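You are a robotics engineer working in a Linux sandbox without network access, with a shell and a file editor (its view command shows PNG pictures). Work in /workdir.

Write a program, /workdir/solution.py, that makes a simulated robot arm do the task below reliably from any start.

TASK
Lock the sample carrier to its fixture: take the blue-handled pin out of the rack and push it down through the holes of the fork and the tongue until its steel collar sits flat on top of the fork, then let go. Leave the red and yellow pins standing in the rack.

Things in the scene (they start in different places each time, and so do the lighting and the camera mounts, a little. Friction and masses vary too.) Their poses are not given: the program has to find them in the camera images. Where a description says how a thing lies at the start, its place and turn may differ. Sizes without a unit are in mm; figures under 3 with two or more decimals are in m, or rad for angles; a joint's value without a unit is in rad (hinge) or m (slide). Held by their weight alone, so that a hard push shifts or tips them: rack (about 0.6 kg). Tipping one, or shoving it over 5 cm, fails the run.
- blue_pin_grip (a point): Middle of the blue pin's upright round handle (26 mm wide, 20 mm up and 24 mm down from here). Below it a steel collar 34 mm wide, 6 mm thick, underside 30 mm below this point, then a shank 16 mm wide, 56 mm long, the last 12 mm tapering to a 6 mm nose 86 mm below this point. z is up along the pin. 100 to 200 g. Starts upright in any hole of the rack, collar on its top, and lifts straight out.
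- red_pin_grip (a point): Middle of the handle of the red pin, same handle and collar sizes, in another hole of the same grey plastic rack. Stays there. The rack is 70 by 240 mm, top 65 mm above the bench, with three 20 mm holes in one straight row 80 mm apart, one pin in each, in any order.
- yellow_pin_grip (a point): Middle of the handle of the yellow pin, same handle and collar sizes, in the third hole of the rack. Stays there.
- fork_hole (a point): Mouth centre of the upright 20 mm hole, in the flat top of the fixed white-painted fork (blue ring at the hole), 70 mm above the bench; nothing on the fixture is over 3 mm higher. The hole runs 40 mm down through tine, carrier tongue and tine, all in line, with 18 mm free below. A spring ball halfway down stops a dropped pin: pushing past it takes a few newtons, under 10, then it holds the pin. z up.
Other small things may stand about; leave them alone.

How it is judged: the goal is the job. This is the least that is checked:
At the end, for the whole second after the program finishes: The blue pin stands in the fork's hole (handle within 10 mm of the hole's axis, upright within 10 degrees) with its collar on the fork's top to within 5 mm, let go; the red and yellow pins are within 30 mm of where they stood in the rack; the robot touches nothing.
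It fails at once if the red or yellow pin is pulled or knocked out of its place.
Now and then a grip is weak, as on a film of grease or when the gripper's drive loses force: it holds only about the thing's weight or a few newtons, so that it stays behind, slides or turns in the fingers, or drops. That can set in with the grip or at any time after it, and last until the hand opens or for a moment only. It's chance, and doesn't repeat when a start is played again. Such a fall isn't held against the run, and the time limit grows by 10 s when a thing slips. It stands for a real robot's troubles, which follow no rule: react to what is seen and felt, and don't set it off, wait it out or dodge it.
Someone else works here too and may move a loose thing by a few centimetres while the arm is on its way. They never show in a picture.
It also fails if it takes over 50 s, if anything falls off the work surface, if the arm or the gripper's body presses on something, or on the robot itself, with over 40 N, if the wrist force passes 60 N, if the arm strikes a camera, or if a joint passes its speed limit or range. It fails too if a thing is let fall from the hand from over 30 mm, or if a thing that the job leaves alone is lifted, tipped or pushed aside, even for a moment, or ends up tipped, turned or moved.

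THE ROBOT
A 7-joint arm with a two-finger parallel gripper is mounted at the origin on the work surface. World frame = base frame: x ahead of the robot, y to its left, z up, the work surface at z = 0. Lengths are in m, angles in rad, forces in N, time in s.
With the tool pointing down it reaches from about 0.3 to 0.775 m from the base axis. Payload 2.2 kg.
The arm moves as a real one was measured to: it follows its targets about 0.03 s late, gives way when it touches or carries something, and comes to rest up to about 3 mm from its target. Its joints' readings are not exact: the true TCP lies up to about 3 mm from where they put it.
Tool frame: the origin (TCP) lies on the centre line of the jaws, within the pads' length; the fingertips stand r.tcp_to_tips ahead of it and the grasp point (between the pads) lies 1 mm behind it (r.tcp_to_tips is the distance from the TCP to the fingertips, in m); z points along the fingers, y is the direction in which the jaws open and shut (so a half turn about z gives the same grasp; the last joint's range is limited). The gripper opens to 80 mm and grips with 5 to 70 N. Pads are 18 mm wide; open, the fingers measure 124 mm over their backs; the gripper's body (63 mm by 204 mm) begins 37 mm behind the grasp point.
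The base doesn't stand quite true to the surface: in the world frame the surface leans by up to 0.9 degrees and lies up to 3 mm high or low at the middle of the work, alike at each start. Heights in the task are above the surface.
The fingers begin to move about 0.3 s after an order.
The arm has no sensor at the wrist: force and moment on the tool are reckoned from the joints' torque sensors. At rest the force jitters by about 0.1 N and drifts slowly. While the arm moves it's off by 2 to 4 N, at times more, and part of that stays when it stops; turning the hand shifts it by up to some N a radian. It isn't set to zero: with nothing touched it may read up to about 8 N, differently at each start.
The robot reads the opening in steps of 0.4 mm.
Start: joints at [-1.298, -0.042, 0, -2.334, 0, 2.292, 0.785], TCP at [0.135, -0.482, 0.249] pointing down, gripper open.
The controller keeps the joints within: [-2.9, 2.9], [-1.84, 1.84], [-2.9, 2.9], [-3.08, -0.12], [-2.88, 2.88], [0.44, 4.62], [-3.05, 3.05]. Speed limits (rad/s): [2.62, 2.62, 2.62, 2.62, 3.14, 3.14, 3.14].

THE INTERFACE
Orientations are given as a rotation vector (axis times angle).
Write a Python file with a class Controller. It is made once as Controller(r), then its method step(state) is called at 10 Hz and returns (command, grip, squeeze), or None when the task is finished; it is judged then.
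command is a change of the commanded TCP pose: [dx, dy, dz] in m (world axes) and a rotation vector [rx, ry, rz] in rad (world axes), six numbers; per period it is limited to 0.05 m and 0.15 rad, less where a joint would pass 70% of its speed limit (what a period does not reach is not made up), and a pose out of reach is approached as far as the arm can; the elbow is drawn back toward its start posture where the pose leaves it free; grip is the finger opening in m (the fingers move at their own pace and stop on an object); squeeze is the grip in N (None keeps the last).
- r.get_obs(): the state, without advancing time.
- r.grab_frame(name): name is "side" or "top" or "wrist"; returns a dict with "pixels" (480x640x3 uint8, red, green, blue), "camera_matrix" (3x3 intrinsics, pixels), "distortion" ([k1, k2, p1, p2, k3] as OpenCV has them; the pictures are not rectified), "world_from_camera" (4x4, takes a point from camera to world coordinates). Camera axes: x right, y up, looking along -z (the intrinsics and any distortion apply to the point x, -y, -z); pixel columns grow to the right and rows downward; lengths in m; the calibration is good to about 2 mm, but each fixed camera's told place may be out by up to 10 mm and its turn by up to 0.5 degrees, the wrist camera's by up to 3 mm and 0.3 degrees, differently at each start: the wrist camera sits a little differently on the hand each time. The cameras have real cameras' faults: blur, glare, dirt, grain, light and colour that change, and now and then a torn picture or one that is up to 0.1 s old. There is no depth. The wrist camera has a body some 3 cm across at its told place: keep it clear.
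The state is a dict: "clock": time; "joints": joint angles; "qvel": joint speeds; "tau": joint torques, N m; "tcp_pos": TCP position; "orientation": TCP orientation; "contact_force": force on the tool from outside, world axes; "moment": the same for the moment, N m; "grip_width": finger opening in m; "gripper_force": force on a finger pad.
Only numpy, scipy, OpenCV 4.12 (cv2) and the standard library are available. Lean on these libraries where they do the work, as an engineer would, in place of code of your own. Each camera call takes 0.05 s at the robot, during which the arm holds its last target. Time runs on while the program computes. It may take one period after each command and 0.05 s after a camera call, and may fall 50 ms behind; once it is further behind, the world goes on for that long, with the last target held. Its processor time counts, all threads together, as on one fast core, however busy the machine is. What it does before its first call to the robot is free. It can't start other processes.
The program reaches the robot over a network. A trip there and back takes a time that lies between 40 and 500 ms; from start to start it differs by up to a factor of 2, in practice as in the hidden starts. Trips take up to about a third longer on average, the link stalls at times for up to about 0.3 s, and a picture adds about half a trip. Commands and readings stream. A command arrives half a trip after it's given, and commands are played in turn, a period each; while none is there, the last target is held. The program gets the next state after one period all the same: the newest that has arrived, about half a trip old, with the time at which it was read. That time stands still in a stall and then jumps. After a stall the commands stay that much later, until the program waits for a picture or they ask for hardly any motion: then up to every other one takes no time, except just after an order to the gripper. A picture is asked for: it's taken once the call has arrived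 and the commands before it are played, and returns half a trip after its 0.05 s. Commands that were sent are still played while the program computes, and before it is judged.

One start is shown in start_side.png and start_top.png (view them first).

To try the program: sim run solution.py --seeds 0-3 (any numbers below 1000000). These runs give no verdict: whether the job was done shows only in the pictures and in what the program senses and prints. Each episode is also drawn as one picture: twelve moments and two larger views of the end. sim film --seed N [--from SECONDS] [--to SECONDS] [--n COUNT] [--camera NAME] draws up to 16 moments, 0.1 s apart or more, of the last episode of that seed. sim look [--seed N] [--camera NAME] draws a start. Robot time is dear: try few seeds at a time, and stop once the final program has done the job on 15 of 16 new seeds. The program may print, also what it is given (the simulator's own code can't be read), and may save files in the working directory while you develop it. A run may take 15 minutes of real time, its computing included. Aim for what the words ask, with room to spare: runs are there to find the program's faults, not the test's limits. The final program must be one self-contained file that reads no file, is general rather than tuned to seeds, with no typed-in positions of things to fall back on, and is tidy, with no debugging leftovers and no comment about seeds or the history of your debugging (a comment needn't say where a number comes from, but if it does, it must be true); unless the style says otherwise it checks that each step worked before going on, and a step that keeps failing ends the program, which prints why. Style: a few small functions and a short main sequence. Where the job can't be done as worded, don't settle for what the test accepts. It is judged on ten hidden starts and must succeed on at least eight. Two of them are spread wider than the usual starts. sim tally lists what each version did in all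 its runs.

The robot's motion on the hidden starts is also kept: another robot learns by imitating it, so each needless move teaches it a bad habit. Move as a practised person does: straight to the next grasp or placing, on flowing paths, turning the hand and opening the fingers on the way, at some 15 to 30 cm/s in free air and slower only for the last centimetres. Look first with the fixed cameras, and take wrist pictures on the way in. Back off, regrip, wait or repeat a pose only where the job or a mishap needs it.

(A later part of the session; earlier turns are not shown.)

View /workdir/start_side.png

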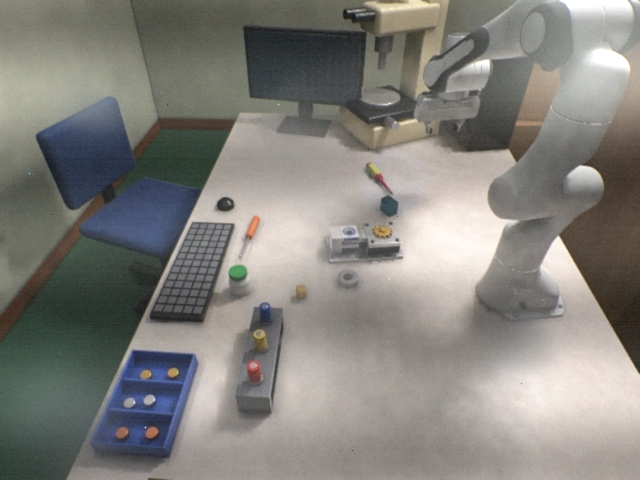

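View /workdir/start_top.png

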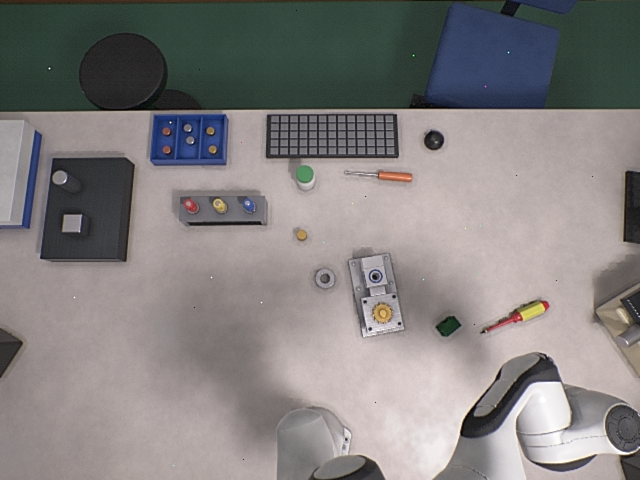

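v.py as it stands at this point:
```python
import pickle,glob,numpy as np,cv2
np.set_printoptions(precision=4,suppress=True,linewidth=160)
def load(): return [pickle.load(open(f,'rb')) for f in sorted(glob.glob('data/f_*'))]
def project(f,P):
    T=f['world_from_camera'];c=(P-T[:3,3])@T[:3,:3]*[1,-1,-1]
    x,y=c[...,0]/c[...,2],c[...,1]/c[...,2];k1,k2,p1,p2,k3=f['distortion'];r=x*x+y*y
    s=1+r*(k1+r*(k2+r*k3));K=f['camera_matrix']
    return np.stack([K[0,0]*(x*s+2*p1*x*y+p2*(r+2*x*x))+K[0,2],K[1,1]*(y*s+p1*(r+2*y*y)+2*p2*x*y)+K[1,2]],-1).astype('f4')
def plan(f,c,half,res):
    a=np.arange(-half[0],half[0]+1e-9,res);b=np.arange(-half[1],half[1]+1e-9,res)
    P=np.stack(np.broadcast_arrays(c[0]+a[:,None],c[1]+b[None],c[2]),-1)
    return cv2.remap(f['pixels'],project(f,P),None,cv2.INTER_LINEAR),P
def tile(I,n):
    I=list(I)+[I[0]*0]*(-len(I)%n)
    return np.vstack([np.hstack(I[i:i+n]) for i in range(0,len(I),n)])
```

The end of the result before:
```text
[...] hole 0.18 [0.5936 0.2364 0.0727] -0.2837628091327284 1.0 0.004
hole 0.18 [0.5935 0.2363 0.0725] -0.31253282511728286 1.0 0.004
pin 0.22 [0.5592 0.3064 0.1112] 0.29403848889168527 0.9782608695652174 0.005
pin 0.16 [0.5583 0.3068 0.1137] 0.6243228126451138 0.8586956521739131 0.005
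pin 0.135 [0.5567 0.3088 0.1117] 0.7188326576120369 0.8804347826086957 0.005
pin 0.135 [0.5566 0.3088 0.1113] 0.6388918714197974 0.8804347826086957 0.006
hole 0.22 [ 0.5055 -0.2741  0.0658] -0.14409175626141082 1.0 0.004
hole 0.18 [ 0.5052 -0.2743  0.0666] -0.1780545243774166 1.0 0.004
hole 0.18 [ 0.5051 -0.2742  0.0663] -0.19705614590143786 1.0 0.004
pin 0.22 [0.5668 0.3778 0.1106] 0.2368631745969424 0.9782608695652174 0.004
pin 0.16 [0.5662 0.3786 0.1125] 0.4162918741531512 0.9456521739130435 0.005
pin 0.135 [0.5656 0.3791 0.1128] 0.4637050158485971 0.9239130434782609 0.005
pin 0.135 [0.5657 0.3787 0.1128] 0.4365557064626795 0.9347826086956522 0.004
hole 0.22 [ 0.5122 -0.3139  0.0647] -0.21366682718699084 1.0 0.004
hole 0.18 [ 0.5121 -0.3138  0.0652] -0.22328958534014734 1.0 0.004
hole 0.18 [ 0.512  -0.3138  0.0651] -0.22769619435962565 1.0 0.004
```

```bash
cd /workdir; cat > solution.py <<'E'
"""Take the blue pin from the rack and push it home through the fork."""
import cv2
import numpy as np
from scipy import ndimage
from scipy.optimize import least_squares
from scipy.spatial.transform import Rotation

cv2.setNumThreads(1)

DT = 0.1
UP = np.array([0.0, 0.0, 1.0])
RACK_TOP, FORK_TOP, PITCH = 0.065, 0.070, 0.080
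CAP, COLLAR, NOSE = 0.020, 0.030, 0.086   # from the handle's middle
CAP_RING = (0.0073, 0.0123)               # blue annulus on the handle's top
FORK_RING = (0.01425, 0.01875)            # blue ring round the hole
OPEN, SQUEEZE = 0.056, 50.0
FAST, NEAR, SLOW, CREEP = 0.29, 0.12, 0.06, 0.015


class Failure(Exception):
    """A step cannot be done; the text says why."""


# ---------------------------------------------------------------- pictures

def eye(frame):
    return frame["world_from_camera"][:3, 3]


def sample(frame, points):
    """Colours seen at a 2-D array of world points."""
    local = (points - eye(frame)) @ frame["world_from_camera"][:3, :3] * [1, -1, -1]
    x, y = local[..., 0] / local[..., 2], local[..., 1] / local[..., 2]
    k1, k2, p1, p2, k3 = frame["distortion"]
    (fx, _, cx), (_, fy, cy), _ = frame["camera_matrix"]
    rr = np.minimum(x * x + y * y, 1.5)
    gain = 1 + rr * (k1 + rr * (k2 + rr * k3))
    u = fx * (x * gain + 2 * p1 * x * y + p2 * (rr + 2 * x * x)) + cx
    v = fy * (y * gain + 2 * p2 * x * y + p1 * (rr + 2 * y * y)) + cy
    return cv2.remap(frame["pixels"], np.float32(u), np.float32(v), cv2.INTER_LINEAR,
                     borderMode=cv2.BORDER_REPLICATE).astype(np.float32)


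def grid(centre, half_x, half_y, cell):
    x, y = np.arange(-half_x, half_x, cell), np.arange(-half_y, half_y, cell)
    return centre + np.stack(np.broadcast_arrays(x[:, None], y, 0.0), axis=-1)


def spokes(count):
    angle = np.linspace(0, 2 * np.pi, count, endpoint=False)
    return np.c_[np.cos(angle), np.sin(angle), np.zeros(count)]


def band(image, inner, outer, cell):
    """Mean of the image over an annulus round every cell."""
    n = int(outer / cell) + 1
    radius = np.hypot(*np.mgrid[-n:n + 1, -n:n + 1]) * cell
    kernel = np.clip((radius - inner) / cell + 0.5, 0, 1) * np.clip((outer - radius) / cell + 0.5, 0, 1)
    return cv2.filter2D(image, -1, np.float32(kernel / kernel.sum()))


def peak(score):
    return np.unravel_index(score.argmax(), score.shape)


# ---------------------------------------------------------------- fixed cameras

CELL = 0.003


def bench(height):
    """Points at one height over the bench, and which of them the arm reaches."""
    points = grid(np.array([0.48, 0.0, height]), 0.36, 0.62, CELL)
    radius = np.hypot(points[..., 0], points[..., 1])
    return points, (radius > 0.28) & (radius < 0.80)


def spots(tint):
    """How far each cell stands out from everything 40 mm around it."""
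    tint = cv2.GaussianBlur(tint, (0, 0), 0.006 / CELL)
    rim = np.zeros((29, 29), np.uint8)
    cv2.circle(rim, (14, 14), round(0.04 / CELL), 1)
    return np.maximum(tint - np.maximum(cv2.dilate(tint, rim), np.median(tint[::4, ::4])), 0)


def row_score(frame, points):
    """Evidence for a blue handle in a row with a red and a yellow one, and the row's direction."""
    r, g, b = cv2.split(sample(frame, points))
    blue, red, yellow = spots(b - (r + g) / 2), spots(r - g), spots(g - b)
    red, yellow = (cv2.dilate(m, np.ones((3, 3))) for m in (red, yellow))
    score, heading = np.zeros_like(blue), np.zeros(blue.shape + (3,))
    ways = spokes(120)
    for cell in np.argwhere((blue > 5) & (blue == cv2.dilate(blue, np.ones((9, 9))))):
        def along(image, holes):
            return ndimage.map_coordinates(image, (cell + ways[:, :2] * holes * PITCH / CELL).T, order=1)
        pair = np.max([along(red, i) * along(yellow, j) for i, j in ((1, 2), (2, 1), (1, -1))], axis=0)
        score[tuple(cell)] = np.cbrt(blue[tuple(cell)] * pair.max())
        heading[tuple(cell)] = ways[pair.argmax()]
    return score, heading


def ring_score(frame, points):
    """Evidence for a blue ring and dark hole in a white face."""
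    r, g, b = cv2.split(sample(frame, points))
    tint = b - (r + g) / 2
    blue = band(tint, 0.014, 0.019, CELL) - np.maximum(band(tint, -1, 0.009, CELL), band(tint, 0.022, 0.04, CELL))
    dark = band(r, 0.021, 0.025, CELL) - np.maximum(band(r, -1, 0.009, CELL), band(r, 0.014, 0.019, CELL))
    return np.sqrt(np.maximum(blue, 0) * np.maximum(dark, 0))


def agreed(top, side):
    """Combine two cameras' scores, allowing for their calibration errors."""
    return top * (cv2.dilate(side, np.ones((15, 15))) + 5)


def survey(top, side):
    """Rough places of the blue handle and the hole, and the direction of the rack's row."""
    points, reach = bench(RACK_TOP + COLLAR + 0.005)
    score, heading = row_score(top, points)
    score = agreed(score, row_score(side, points)[0]) * reach
    pin, row = points[peak(score)], heading[peak(score)]
    points, reach = bench(FORK_TOP)
    reach &= np.linalg.norm(points - pin, axis=-1) > 0.07
    rings = agreed(ring_score(top, points), ring_score(side, points)) * reach
    if score.max() < 60 or rings.max() < 60:
        return None
    return np.r_[pin[:2], RACK_TOP + COLLAR], row, points[peak(rings)]


# ---------------------------------------------------------------- wrist camera

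def fit_ring(frame, centre, radii, use):
    """Fit a level blue annulus to its edges; its apparent size gives the depth."""
    ways, offsets = spokes(60), np.linspace(-0.003, 0.003, 61)
    for _ in range(3):
        rows, found = [], []
        for radius, sign, keep in zip(radii, (1, -1), use(ways, centre - eye(frame))):
            colour = sample(frame, centre + ways[:, None] * (radius + offsets)[:, None])
            edge = sign * ndimage.gaussian_filter1d(colour[..., 2] - colour[..., 0], 5, order=1, mode="nearest")
            rows.append(np.c_[ways[:, :2], np.full((len(ways), 2), (radius, sign))][keep])
            found.append(offsets[edge.argmax(axis=1)][keep])
        design, found = np.vstack(rows), np.hstack(found)
        fit = least_squares(lambda x: design @ x - found, np.zeros(4), lambda x: design,
                            loss="cauchy", f_scale=3e-4, x_scale=[1, 1, 60, 1])
        centre = eye(frame) + (centre + [*fit.x[:2], 0] - eye(frame)) / (1 + fit.x[2])
    return centre, np.mean(abs(fit.fun) < 6e-4)


def find_ring(frame, guess, span, radii, use):
    """Centre of the blue annulus near the guess, or None."""
    cell, (inner, outer) = 0.001, radii
    points = grid(guess, span, span, cell)
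    r, _, b = cv2.split(sample(frame, points))
    tint = (b - r) / (b + r + 20)
    score = band(tint, inner, outer, cell) - band(tint, inner - 0.005, inner - 0.001, cell)
    score = np.minimum(score, 2 * (band(tint, inner, outer, cell) - band(tint, outer + 0.001, outer + 0.005, cell)))
    centre, share = fit_ring(frame, points[peak(score)], radii, use)
    return centre if share > 0.65 and abs(centre[2] - guess[2]) < 0.025 else None


def find_handle(frame, guess, span=0.08):
    def use(ways, ray):   # on the camera's side the rim merges with the handle's flank
        return slice(None), ways @ ray > -0.1 * np.hypot(*ray[:2])
    cap = find_ring(frame, guess + CAP * UP, span, CAP_RING, use)
    return None if cap is None else cap - CAP * UP


def find_hole(frame, guess):
    def use(ways, ray):   # the held pin may hide the far side
        return [ways @ ray < 0.8 * np.hypot(*ray[:2])] * 2
    return find_ring(frame, guess, 0.055, FORK_RING, use)


# ---------------------------------------------------------------- motion

def pointing_down(yaw):
    return Rotation.from_euler("xz", [np.pi, yaw])


def choose_yaw(row, pin, hole):
    """Jaws across the rack's row, as far as the last joint allows at both places."""
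    bearing = max(np.arctan2(p[1], p[0]) for p in (pin, hole))
    across = np.arctan2(row[1], row[0]) % np.pi - np.pi
    return max(across, bearing - 1.8)


def round_base(start, end):
    """A waypoint that keeps a long move away from the robot's own base, if one is needed."""
    line = np.linspace(start, end, 30)
    radius = np.hypot(line[:, 0], line[:, 1])
    k = radius.argmin()
    if radius[k] > 0.34 or not 3 < k < 26:
        return []
    return [(line[k] * [0.36 / radius[k], 0.36 / radius[k], 1], FAST)]


def plan_steps(start, legs):
    """Per-period steps through (point, speed) legs, smoothed to round corners and ease the ends."""
    points = np.array([start] + [point for point, _ in legs])
    lengths = np.linalg.norm(np.diff(points, axis=0), axis=1)
    times = np.r_[0, np.cumsum(lengths / [speed for _, speed in legs])]
    ticks = np.arange(0, times[-1] + DT, DT)
    steps = np.diff([np.interp(ticks, times, axis) for axis in points.T])
    ease = np.array([1, 2, 2, 2, 1]) / 8
    return np.array([np.convolve(axis, ease) for axis in steps]).T


class Controller:
    def __init__(self, r):
        self.r = r
        self.state = r.get_obs()
        self.grip = 0.08
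        self.script = self.main()

    def step(self, state):
        self.state = state
        try:
            return next(self.script, None)
        except Failure as reason:
            print("Stopped:", reason)
            return None

    @property
    def tcp(self):
        return np.array(self.state["tcp_pos"])

    def order(self, shift=(0, 0, 0), turn=(0, 0, 0)):
        return np.r_[shift, turn], self.grip, SQUEEZE

    def picture(self, name="wrist"):
        frame = self.r.grab_frame(name)
        self.state = self.r.get_obs()
        return frame

    def look(self, what, find):
        for _ in range(3):
            found = find()
            if found is not None:
                return found
        raise Failure(f"cannot see {what}")

    def move(self, legs, attitude=None, stop=lambda: False):
        """Follow the legs, turning on the way; True if stop() cut the move short."""
        steps = plan_steps(self.tcp, legs)
        turn = np.zeros(3)
        if attitude is not None:
            turn = (attitude * Rotation.from_rotvec(self.state["orientation"]).inv()).as_rotvec()
        shares = np.linalg.norm(steps, axis=1)
        for shift, share in zip(steps, shares / shares.sum()):
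            if stop():
                return True
            yield self.order(shift, turn * share)
        return False

    def main(self):
        pin, row, hole = self.look("the rack and the fork", lambda: survey(self.picture("top"), self.picture("side")))
        attitude = pointing_down(choose_yaw(row, pin, hole))
        self.grip = OPEN
        over = pin + 0.10 * UP
        yield from self.move(round_base(self.tcp, over) + [(over, FAST), (pin + 0.06 * UP, NEAR)], attitude)
        pin = self.look("the blue pin", lambda: find_handle(self.picture(), pin))
        print("pin", pin, self.tcp)
        yield from self.move([(pin + 0.04 * UP, NEAR), (pin + 0.001 * UP, NEAR)], attitude)
        self.grip = 0.0
        for _ in range(8):
            yield self.order()
        self.picture()
        top = self.tcp + 0.125 * UP
        over = np.r_[hole[:2], top[2]]
        yield from self.move([(top, 0.2)] + round_base(top, over) + [(over, FAST), (hole + 0.115 * UP, NEAR)])
        hole = self.look("the hole", lambda: find_hole(self.picture(), hole))
        print("hole", hole, self.tcp)
        zero = self.state["contact_force"][2]
        yield from self.move([(hole + 0.096 * UP, SLOW), (hole + 0.036 * UP, SLOW), (hole + 0.015 * UP, CREEP)], attitude,
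                             stop=lambda: self.state["contact_force"][2] - zero > 14)
        self.picture()
        print("seat", self.tcp - hole)
        self.grip = OPEN
        for _ in range(5):
            yield self.order()
        yield from self.move([(self.tcp + 0.06 * UP, NEAR)])
        print("end", find_handle(self.picture(), hole + COLLAR * UP) - hole)
E
cat > tail.py <<'E'

import pickle, time
np.set_printoptions(precision=4, suppress=True)
class _R:
    def __init__(s, r, c): s.r, s.c, s.tcp_to_tips = r, c, r.tcp_to_tips
    def get_obs(s): return s.r.get_obs()
    def grab_frame(s, n):
        f = s.r.grab_frame(n); s.c.pics.append((n, f, s.r.get_obs())); return f
_Base = Controller
class Controller(_Base):
    def __init__(s, r):
        s.pics, s.log = [], []
        super().__init__(_R(r, s)); s.name = '/workdir/data/r_%d.pkl' % time.time_ns(); print(s.name)
    def step(s, st):
        o = None
        try:
            o = super().step(st); s.log.append((st, o)); return o
        finally:
            if o is None or len(s.log) % 100 == 0: pickle.dump((s.log, s.pics), open(s.name, 'wb'))
E
cat > t3.py <<'E'
from v import load
import solution as S,numpy as np,time,glob,pickle
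def two(m,P):
    i=S.peak(m);a=m[i];m=m*(np.linalg.norm(P-P[i],axis=2)>.05);return P[i][:2],round(float(a)),round(float(m.max()))
for d in load():
    t=time.process_time();o=S.survey(d['top'],d['side']);t=time.process_time()-t
    P,re=S.bench(.1);a,b=S.row_score(d['top'],P)[0],S.row_score(d['side'],P)[0]
    Q,re=S.bench(.07);c,e=S.ring_score(d['top'],Q),S.ring_score(d['side'],Q)
    print(round(t,3),two(a*re,P),two(b*re,P),'|',two(c*re,Q),two(e*re,Q),two(S.agreed(c,e)*re,Q)[1:])
E
python3 t3.py
```

```text
0.06 (array([0.582, 0.37 ]), 38, 1) (array([0.582, 0.382]), 86, 0) | (array([ 0.522, -0.317]), 34, 15) (array([0.603, 0.376]), 19, 14) (653, 250)
0.055 (array([0.57 , 0.298]), 43, 0) (array([0.558, 0.307]), 94, 0) | (array([ 0.51 , -0.278]), 44, 14) (array([ 0.501, -0.26 ]), 18, 18) (1022, 310)
0.053 (array([ 0.6  , -0.164]), 74, 1) (array([ 0.609, -0.167]), 59, 11) | (array([0.585, 0.247]), 45, 11) (array([0.591, 0.229]), 38, 17) (1930, 170)
0.05 (array([ 0.567, -0.218]), 40, 0) (array([ 0.57 , -0.215]), 48, 3) | (array([0.567, 0.208]), 27, 12) (array([0.57 , 0.208]), 36, 10) (1101, 159)
0.05 (array([0.462, 0.343]), 44, 1) (array([0.465, 0.355]), 49, 3) | (array([ 0.489, -0.242]), 33, 11) (array([0.483, 0.355]), 11, 11) (276, 185)
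0.054 (array([ 0.588, -0.299]), 62, 3) (array([ 0.597, -0.284]), 58, 0) | (array([0.423, 0.181]), 45, 12) (array([0.423, 0.178]), 19, 19) (1084, 277)
0.051 (array([0.552, 0.403]), 62, 4) (array([0.555, 0.415]), 68, 0) | (array([ 0.621, -0.17 ]), 33, 16) (array([ 0.621, -0.167]), 17, 16) (731, 340)
0.049 (array([ 0.48 , -0.116]), 42, 0) (array([ 0.492, -0.104]), 54, 0) | (array([0.591, 0.295]), 39, 13) (array([0.597, 0.295]), 37, 13) (1631, 171)
0.052 (array([0.528, 0.295]), 42, 0) (array([0.522, 0.295]), 46, 0) | (array([ 0.468, -0.218]), 33, 9) (array([ 0.462, -0.23 ]), 19, 11) (783, 105)
0.049 (array([ 0.498, -0.146]), 58, 0) (array([ 0.495, -0.116]), 42, 0) | (array([0.465, 0.373]), 28, 20) (array([0.453, 0.376]), 51, 14) (1540, 183)
0.051 (array([0.594, 0.349]), 63, 4) (array([0.591, 0.367]), 36, 0) | (array([ 0.489, -0.266]), 47, 16) (array([ 0.492, -0.245]), 16, 9) (1016, 198)
0.049 (array([0.474, 0.277]), 60, 0) (array([0.498, 0.283]), 68, 0) | (array([ 0.444, -0.35 ]), 30, 13) (array([0.477, 0.259]), 24, 17) (648, 378)
```

```bash
cd /workdir; cat solution.py tail.py > dev.py; sim run dev.py --seeds 0-3
```

```text
seed 0: ran (15.83 s, 0.06 s of it while the program computed)
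  peaks (forces smoothed over 0.04 s; joint_speed as a share of its limit): {'wrist_N': 21.04, 'joint_speed': 0.34}
  printed:
    /workdir/data/r_1799213945868427412.pkl
    pin [0.5594 0.3059 0.0957] [0.5703 0.2974 0.1542]
    hole [ 0.5057 -0.275   0.0688] [ 0.509  -0.2778  0.1848]
    seat [-0.0007  0.0012  0.0259]
    end [-0.0029  0.0013  0.0234]
seed 1: ran (14.32 s, 0.06 s of it while the program computed)
  peaks (forces smoothed over 0.04 s; joint_speed as a share of its limit): {'wrist_N': 6.49, 'joint_speed': 0.23}
  printed:
    /workdir/data/r_1799213945926591688.pkl
    pin [ 0.6186 -0.1767  0.0913] [ 0.6    -0.1645  0.1549]
    hole [0.5941 0.2353 0.0747] [0.5852 0.247  0.1844]
    seat [-0.0012 -0.0001  0.0191]
    end [-0.0005 -0.0003  0.0251]
seed 2: ran (16.53 s, 0.07 s of it while the program computed)
  peaks (forces smoothed over 0.04 s; joint_speed as a share of its limit): {'wrist_N': 20.54, 'joint_speed': 0.38}
  printed:
    /workdir/data/r_1799213945955067761.pkl
    pin [0.5672 0.377  0.0955] [0.5822 0.3695 0.1539]
    hole [ 0.5125 -0.3146  0.0673] [ 0.5215 -0.3161  0.1846]
    seat [-0.0013  0.001   0.0262]
    end [-0.002   0.0003  0.0252]
seed 3: ran (13.6 s, 0.06 s of it while the program computed)
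  peaks (forces smoothed over 0.04 s; joint_speed as a share of its limit): {'wrist_N': 18.22, 'joint_speed': 0.23}
  printed:
    /workdir/data/r_1799213945818149977.pkl
    pin [ 0.5683 -0.2118  0.0901] [ 0.567  -0.2184  0.155 ]
    hole [0.5659 0.2145 0.0757] [0.567  0.2078 0.1845]
    seat [-0.0005  0.0001  0.0247]
    end [-0.0009  0.0002  0.024 ]
seed 0 drawn, picture: /workdir/pics/film_19_0.png
seed 1 drawn, picture: /workdir/pics/film_19_1.png
seed 2 drawn, picture: /workdir/pics/film_19_2.png
seed 3 drawn, picture: /workdir/pics/film_19_3.png
4 run
```

```bash
cd /workdir; cat > show.py <<'E'
from v import *
import sys
O=[]
for k in sys.argv[2:]:
  log,pics=pickle.load(open(glob.glob('data/r_*%s.pkl'%k)[0],'rb'))
  O+=[f['pixels'][...,::-1] for n,f,o in pics if n=='wrist']
  a,b=map(float,sys.argv[1].split(':'))
  for st,o in log:
    if a<=st['clock']<=b: print(round(st['clock'],2),st['tcp_pos'],st['contact_force'].round(1),round(st['grip_width'],4),round(st['gripper_force'],1),o and ((o[0][:3]*1e3).round(1),o[1]))
cv2.imwrite('m.png',cv2.resize(tile(O,5),None,fx=.62,fy=.62,interpolation=cv2.INTER_AREA))
E
python3 show.py 3:20 591688;python3 show.py 12:20 427412; python3 show.py 0:0 427412 591688 067761 149977
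```

View /workdir/m.png

View /workdir/pics/film_19_1.png

```text
3.02 [ 0.5998 -0.1652  0.156 ] [-0.8 -1.5 -0. ] 0.0561 0.0 (array([ 0.9, -0.6, -1.1]), 0.056)
3.27 [ 0.6    -0.1645  0.1548] [-0.7 -1.1  0.3] 0.0561 0.0 (array([ 2.6, -1.7, -3.3]), 0.056)
3.37 [ 0.6    -0.1657  0.1544] [-1.5 -0.8  0.8] 0.0561 0.0 (array([ 4. , -2.7, -5.6]), 0.056)
3.45 [ 0.6015 -0.1667  0.1524] [-1.7 -0.5  1.2] 0.0561 0.0 (array([ 4.6, -3.1, -8.3]), 0.056)
3.57 [ 0.6064 -0.1693  0.1452] [-0.1 -0.4  0.1] 0.0561 0.0 (array([  3.8,  -2.5, -10.2]), 0.056)
3.66 [ 0.6108 -0.1725  0.1367] [-0.5 -1.3 -0.3] 0.0561 0.0 (array([  2.1,  -1.4, -10.9]), 0.056)
3.77 [ 0.6149 -0.1756  0.125 ] [-0.6 -0.1 -1.5] 0.0561 0.0 (array([  0.6,  -0.4, -10.1]), 0.056)
3.87 [ 0.617  -0.1767  0.1138] [-0.6 -1.1 -0.4] 0.0561 0.0 (array([ 0. ,  0. , -7.4]), 0.056)
3.97 [ 0.6176 -0.1767  0.1037] [-0.1 -1.4  0.2] 0.0561 0.0 (array([ 0. ,  0. , -4.4]), 0.056)
4.07 [ 0.6176 -0.1766  0.0966] [-0.4 -0.6 -0.8] 0.0561 0.0 (array([ 0. ,  0. , -1.4]), 0.056)
4.17 [ 0.6176 -0.1768  0.093 ] [-0.6 -0.9 -1. ] 0.0561 0.0 (array([0., 0., 0.]), 0.0)
4.26 [ 0.6178 -0.1768  0.0923] [-0.5 -1.4 -0.7] 0.0561 0.0 (array([0., 0., 0.]), 0.0)
4.37 [ 0.6182 -0.1768  0.0925] [-0.9 -1.1 -0.8] 0.0561 0.0 (array([0., 0., 0.]), 0.0)
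4.47 [ 0.6182 -0.1769  0.0924] [-1.  -1.1 -1.1] 0.0561 0.0 (array([0., 0., 0.]), 0.0)
4.57 [ 0.6182 -0.1769  0.0922] [-0.9 -1.1 -1.2] 0.0549 0.0 (array([0., 0., 0.]), 0.0)
4.66 [ 0.6183 -0.1769  0.0922] [-1.  -1.4 -1.2] 0.0474 0.0 (array([0., 0., 0.]), 0.0)
4.77 [ 0.6183 -0.1769  0.0921] [-1.1 -0.8 -1. ] 0.0371 0.0 (array([0., 0., 0.]), 0.0)
4.87 [ 0.6183 -0.177   0.092 ] [-0.7 -1.4 -0.9] 0.0269 0.0 (array([0., 0., 0.]), 0.0)
4.97 [ 0.6183 -0.177   0.092 ] [-1.9 -1.4 -0.3] 0.0253 50.0 (array([0. , 0. , 2.5]), 0.0)
5.22 [ 0.6183 -0.1771  0.092 ] [-1.2 -1.3 -1.9] 0.0253 50.0 (array([0. , 0. , 7.5]), 0.0)
5.32 [ 0.6185 -0.1772  0.0928] [-2.1 -1.  -3.4] 0.0253 50.0 (array([ 0. ,  0. , 12.5]), 0.0)
5.42 [ 0.6186 -0.1774  0.0985] [-2.  -1.8 -4.9] 0.0253 50.0 (array([ 0. ,  0. , 17.5]), 0.0)
5.5 [ 0.619  -0.1775  0.1096] [-2.  -2.1 -4.8] 0.0253 50.0 (array([ 0.,  0., 20.]), 0.0)
5.61 [ 0.6192 -0.1776  0.1302] [-2.1 -1.5 -4. ] 0.0253 50.0 (array([ 0.,  0., 20.]), 0.0)
5.71 [ 0.6195 -0.1774  0.1514] [-0.  -2.1 -3.3] 0.0253 50.0 (array([-0.2,  2.7, 18.1]), 0.0)
5.82 [ 0.6192 -0.1769  0.1733] [-0.1 -2.4 -3.2] 0.0253 50.0 (array([-0.7,  9. , 13.7]), 0.0)
5.92 [ 0.6189 -0.1748  0.1912] [-0.8 -2.4 -2.1] 0.0253 50.0 (array([-1.3, 16.3,  8.7]), 0.0)
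6.0 [ 0.6187 -0.1684  0.2032] [-1.7 -4.  -1.9] 0.0253 50.0 (array([-1.8, 23.5,  3.7]), 0.0)
6.11 [ 0.6181 -0.1511  0.2131] [-0.4 -3.6 -2.4] 0.0253 50.0 (array([-2.2, 28. ,  0.6]), 0.0)
6.22 [ 0.6159 -0.1237  0.2165] [-0.7 -3.  -1.7] 0.0253 50.0 (array([-2.3, 28.9,  0. ]), 0.0)
6.31 [ 0.6137 -0.0965  0.2167] [-0.6 -2.6 -2.6] 0.0253 50.0 (array([-2.3, 28.9,  0. ]), 0.0)
6.42 [ 0.6111 -0.0642  0.2161] [-0.3 -1.9 -2.5] 0.0253 50.0 (array([-2.3, 28.9,  0. ]), 0.0)
6.52 [ 0.6085 -0.0357  0.216 ] [ 0.2 -2.9 -2.3] 0.0253 50.0 (array([-2.3, 28.9,  0. ]), 0.0)
6.61 [ 0.6063 -0.0095  0.2162] [ 0.2 -2.7 -2.6] 0.0253 50.0 (array([-2.3, 28.9,  0. ]), 0.0)
6.7 [0.6041 0.0172 0.2163] [-1.1 -2.9 -2. ] 0.0253 50.0 (array([-2.3, 28.9,  0. ]), 0.0)
6.81 [0.6014 0.0487 0.2161] [ 1.1 -1.5 -1.9] 0.0253 50.0 (array([-2.3, 28.9,  0. ]), 0.0)
6.91 [0.5984 0.0774 0.2163] [ 0.2 -2.7 -2.9] 0.0253 50.0 (array([-2.3, 28.9,  0. ]), 0.0)
7.02 [0.5947 0.1083 0.2169] [ 0.5 -3.4 -2.3] 0.0253 50.0 (array([-2.3, 28.9,  0. ]), 0.0)
7.12 [0.5925 0.1373 0.217 ] [-1.1 -2.4 -1.7] 0.0253 50.0 (array([-2.2, 28.6, -0.1]), 0.0)
7.22 [0.5903 0.1661 0.2163] [-0.  -2.5 -2.2] 0.0253 50.0 (array([-1.9, 24.7, -1.7]), 0.0)
7.31 [0.5882 0.1921 0.216 ] [-0.8 -1.7 -1.3] 0.0253 50.0 (array([-1.4, 17.5, -4.7]), 0.0)
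7.41 [0.5859 0.2176 0.2151] [-0.8 -0.6 -1.2] 0.0253 50.0 (array([-0.8, 10.2, -7.1]), 0.0)
7.51 [0.5843 0.2345 0.2113] [-0.9 -0.9 -0.9] 0.0253 50.0 (array([-0.3,  3.3, -7.9]), 0.0)
7.62 [0.5836 0.2445 0.2034] [-0.5 -0.6 -2.1] 0.0253 50.0 (array([ 0. ,  0. , -6.2]), 0.0)
7.72 [0.5841 0.248  0.1948] [ 0.2 -1.  -1.3] 0.0253 50.0 (array([ 0. ,  0. , -3.2]), 0.0)
7.81 [0.5849 0.2474 0.1885] [ 0.7 -1.4 -1.5] 0.0253 50.0 (array([ 0. ,  0. , -0.9]), 0.0)
7.91 [0.5855 0.2461 0.185 ] [ 0.4 -2.2 -2.1] 0.0253 50.0 (array([ 0.3, -0.4, -0.5]), 0.0)
8.18 [0.5852 0.247  0.1843] [ 0.4 -1.7 -0.8] 0.0253 50.0 (array([ 1. , -1.3, -1.5]), 0.0)
8.27 [0.5856 0.2459 0.1842] [-0.3 -1.7 -1.6] 0.0253 50.0 (array([ 1.7, -2.2, -2.6]), 0.0)
8.37 [0.5863 0.2445 0.1834] [-0.7 -1.9 -0.5] 0.0253 50.0 (array([ 2.1, -2.8, -3.7]), 0.0)
8.47 [0.5875 0.2425 0.1806] [-1.  -1.2 -0.8] 0.0253 50.0 (array([ 1.9, -2.5, -4.6]), 0.0)
8.57 [0.5896 0.2391 0.1759] [-0.8 -1.9 -1.6] 0.0253 50.0 (array([ 1.2, -1.6, -5.1]), 0.0)
8.67 [0.5915 0.2366 0.1718] [-1.  -1.6 -1.1] 0.0253 50.0 (array([ 0.6, -0.7, -5.6]), 0.0)
8.78 [0.5929 0.235  0.1664] [-0.5 -1.1 -1.7] 0.0253 50.0 (array([ 0.1, -0.1, -5.9]), 0.0)
8.88 [0.5934 0.2347 0.1607] [-0.9 -1.5 -0.6] 0.0253 50.0 (array([ 0.,  0., -6.]), 0.0)
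8.97 [0.5937 0.2348 0.1548] [-1.1 -1.  -1.8] 0.0253 50.0 (array([ 0.,  0., -6.]), 0.0)
9.07 [0.5939 0.235  0.1493] [ 0.  -1.7 -1.7] 0.0253 50.0 (array([ 0.,  0., -6.]), 0.0)
9.18 [0.5938 0.235  0.1429] [-0.1 -2.5 -1.1] 0.0253 50.0 (array([ 0.,  0., -6.]), 0.0)
9.27 [0.5937 0.2349 0.1374] [-0.5 -1.2 -1.8] 0.0253 50.0 (array([ 0.,  0., -6.]), 0.0)
9.37 [0.5937 0.2349 0.1314] [-1.2 -1.7 -0.2] 0.0253 50.0 (array([ 0. ,  0. , -5.6]), 0.0)
9.47 [0.5935 0.2348 0.1258] [-1.2 -2.3  0.1] 0.0253 50.0 (array([ 0. ,  0. , -4.7]), 0.0)
9.57 [0.5933 0.2348 0.1207] [-1.  -2.  -0.1] 0.0253 50.0 (array([ 0. ,  0. , -3.6]), 0.0)
9.68 [0.5933 0.2348 0.1145] [-0.7 -1.4 -0.5] 0.0253 50.0 (array([ 0. ,  0. , -2.4]), 0.0)
9.78 [0.5933 0.2348 0.111 ] [-2.2 -1.5  0.1] 0.0253 50.0 (array([ 0. ,  0. , -1.7]), 0.0)
9.88 [0.5933 0.2348 0.1092] [-2.3 -1.7 -0.1] 0.0253 50.0 (array([ 0. ,  0. , -1.5]), 0.0)
9.97 [0.5932 0.2348 0.1079] [-2.3 -2.1 -0.6] 0.0253 50.0 (array([ 0. ,  0. , -1.5]), 0.0)
10.06 [0.5932 0.2348 0.1065] [-2.  -2.  -0.3] 0.0253 50.0 (array([ 0. ,  0. , -1.5]), 0.0)
10.17 [0.5932 0.2348 0.1048] [-1.4 -2.2  0.2] 0.0253 50.0 (array([ 0. ,  0. , -1.5]), 0.0)
10.27 [0.5932 0.2348 0.1033] [-1.1 -2.4 -0.7] 0.0253 50.0 (array([ 0. ,  0. , -1.5]), 0.0)
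10.38 [0.5932 0.2347 0.1018] [-3.1 -3.1  3.9] 0.0253 50.0 (array([ 0. ,  0. , -1.5]), 0.0)
10.47 [0.5932 0.2347 0.1017] [-2.5 -2.9  3. ] 0.0253 50.0 (array([ 0. ,  0. , -1.5]), 0.0)
10.57 [0.5931 0.2347 0.1016] [-3.2 -3.2  5.6] 0.0253 50.0 (array([ 0. ,  0. , -1.5]), 0.0)
10.68 [0.5931 0.2348 0.1009] [-3.2 -3.   6.1] 0.0253 50.0 (array([ 0. ,  0. , -1.5]), 0.0)
10.78 [0.593  0.235  0.0992] [-3.  -3.1  6.1] 0.0253 50.0 (array([ 0. ,  0. , -1.4]), 0.0)
10.88 [0.5929 0.2351 0.0972] [-2.2 -2.3  5.9] 0.0253 50.0 (array([ 0. ,  0. , -1.1]), 0.0)
10.97 [0.5929 0.2352 0.096 ] [-2.5 -2.1  5.7] 0.0253 50.0 (array([ 0. ,  0. , -0.7]), 0.0)
11.07 [0.5929 0.2352 0.0951] [-2.1 -2.   5.7] 0.0253 50.0 (array([ 0. ,  0. , -0.3]), 0.0)
11.17 [0.5929 0.2352 0.0943] [-2.  -2.3  5.6] 0.0253 50.0 (array([ 0. ,  0. , -0.1]), 0.0)
11.26 [0.5929 0.2352 0.0939] [-2.2 -2.2  5.4] 0.0253 50.0 (array([0., 0., 0.]), 0.056)
11.53 [0.5929 0.2352 0.0938] [-2.4 -2.5  5.5] 0.0253 50.0 (array([0., 0., 0.]), 0.056)
11.63 [0.5929 0.2352 0.0938] [-2.4 -2.3  5.4] 0.0253 50.0 (array([0., 0., 0.]), 0.056)
11.73 [0.5929 0.2352 0.0938] [-2.4 -2.5  5.1] 0.0253 50.0 (array([0., 0., 0.]), 0.056)
11.82 [0.5929 0.2352 0.0937] [-1.4 -2.3  3.8] 0.0257 12.6 (array([0., 0., 0.]), 0.056)
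11.93 [0.5935 0.2349 0.092 ] [ 0.8 -2.3 -0.1] 0.0328 0.0 (array([0. , 0. , 1.5]), 0.056)
12.03 [0.5938 0.2346 0.0903] [ 0.9 -2.6 -0.5] 0.0435 0.0 (array([0. , 0. , 4.5]), 0.056)
12.12 [0.5946 0.2352 0.0913] [ 0.7 -2.5 -0.8] 0.0521 0.0 (array([0. , 0. , 7.5]), 0.056)
12.23 [0.5953 0.2356 0.095 ] [-0.4 -1.6 -1.5] 0.0557 0.0 (array([ 0. ,  0. , 10.5]), 0.056)
12.33 [0.5957 0.2356 0.1027] [ 0.2 -2.4 -1.3] 0.0561 0.0 (array([ 0.,  0., 12.]), 0.056)
12.43 [0.596  0.2356 0.113 ] [-0.4 -1.7 -0.4] 0.0561 0.0 (array([ 0. ,  0. , 10.5]), 0.056)
12.53 [0.5959 0.2357 0.1267] [-0.2 -1.2 -0.2] 0.0561 0.0 (array([0. , 0. , 7.5]), 0.056)
12.62 [0.5957 0.2357 0.1371] [-0.2 -0.5 -0.3] 0.0561 0.0 (array([0. , 0. , 4.5]), 0.056)
12.73 [0.5953 0.2355 0.1456] [-0.7 -1.2  0.4] 0.0561 0.0 (array([0. , 0. , 1.5]), 0.056)
12.82 [0.595  0.2354 0.1492] [-0.8 -1.2 -0.5] 0.0561 0.0 None
12.05 [ 0.5048 -0.2741  0.0992] [ 0.   2.2 -2.3] 0.0253 50.0 (array([ 0. ,  0. , -1.5]), 0.0)
12.15 [ 0.5048 -0.274   0.0976] [ 0.6  2.3 -2. ] 0.0253 50.0 (array([ 0. ,  0. , -1.5]), 0.0)
12.24 [ 0.5048 -0.274   0.0963] [ 0.   2.6 -2. ] 0.0253 50.0 (array([ 0. ,  0. , -1.5]), 0.0)
12.36 [ 0.5048 -0.2739  0.095 ] [-2.1  3.8  1.8] 0.0253 50.0 (array([ 0. ,  0. , -1.5]), 0.0)
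12.46 [ 0.5048 -0.2739  0.095 ] [-2.8  4.4  3.5] 0.0253 50.0 (array([ 0. ,  0. , -1.5]), 0.0)
12.55 [ 0.5048 -0.2739  0.0949] [-3.3  4.8  6.4] 0.0253 50.0 (array([ 0. ,  0. , -1.5]), 0.0)
12.66 [ 0.5048 -0.2739  0.0949] [-4.3  5.7 10.3] 0.0253 50.0 (array([ 0. ,  0. , -1.4]), 0.0)
12.75 [ 0.5048 -0.2739  0.0948] [-5.4  6.1 12.7] 0.0253 50.0 (array([0., 0., 0.]), 0.056)
13.03 [ 0.505  -0.2738  0.0947] [-5.9  6.6 15.5] 0.0253 50.0 (array([0., 0., 0.]), 0.056)
13.13 [ 0.505  -0.2738  0.0947] [-6.1  6.7 16.3] 0.0253 50.0 (array([0., 0., 0.]), 0.056)
13.23 [ 0.505  -0.2738  0.0947] [-6.4  7.  17.3] 0.0253 50.0 (array([0., 0., 0.]), 0.056)
13.32 [ 0.505  -0.2738  0.0947] [-5.4  6.1 14.8] 0.0257 12.6 (array([0., 0., 0.]), 0.056)
13.43 [ 0.5051 -0.2742  0.0883] [-0.1  2.6 -2. ] 0.0336 0.0 (array([0. , 0. , 1.5]), 0.056)
13.53 [ 0.5053 -0.2747  0.0837] [-0.1  2.5 -2.8] 0.0423 0.0 (array([0. , 0. , 4.5]), 0.056)
13.62 [ 0.5067 -0.2753  0.0864] [ 0.9  1.  -2.9] 0.0521 0.0 (array([0. , 0. , 7.5]), 0.056)
13.73 [ 0.5071 -0.2753  0.0918] [ 1.6  1.4 -3.7] 0.0557 0.0 (array([ 0. ,  0. , 10.5]), 0.056)
13.82 [ 0.5074 -0.2755  0.0982] [ 1.1  1.6 -3.9] 0.0561 0.0 (array([ 0.,  0., 12.]), 0.056)
13.93 [ 0.5077 -0.2758  0.1082] [ 0.3  1.4 -3.3] 0.0561 0.0 (array([ 0. ,  0. , 10.5]), 0.056)
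14.03 [ 0.5078 -0.2757  0.1221] [ 0.9  2.5 -3.2] 0.0561 0.0 (array([0. , 0. , 7.5]), 0.056)
14.12 [ 0.5075 -0.2755  0.1331] [ 0.8  2.  -2.6] 0.0561 0.0 (array([0. , 0. , 4.5]), 0.056)
14.22 [ 0.5072 -0.2753  0.1406] [ 0.5  1.4 -2.4] 0.0561 0.0 (array([0. , 0. , 1.5]), 0.056)
14.33 [ 0.5069 -0.2752  0.1451] [ 0.5  1.3 -2.8] 0.0561 0.0 None
0.0 [ 0.1345 -0.4808  0.2485] [ 1.3  1.2 -1.9] 0.0806 0.0 (array([ 1.8,  3.2, -0.2]), 0.056)
0.0 [ 0.1345 -0.4808  0.2485] [-0.2 -2.1 -0.5] 0.0806 0.0 (array([ 3. ,  2. , -0.3]), 0.056)
0.0 [ 0.1345 -0.4808  0.2485] [-0.1 -0.  -1.9] 0.0806 0.0 (array([ 1.7,  3.2, -0.2]), 0.056)
0.0 [ 0.1345 -0.4808  0.2485] [0.9 0.6 1.3] 0.0806 0.0 (array([ 3.1,  1.9, -0.4]), 0.056)
```

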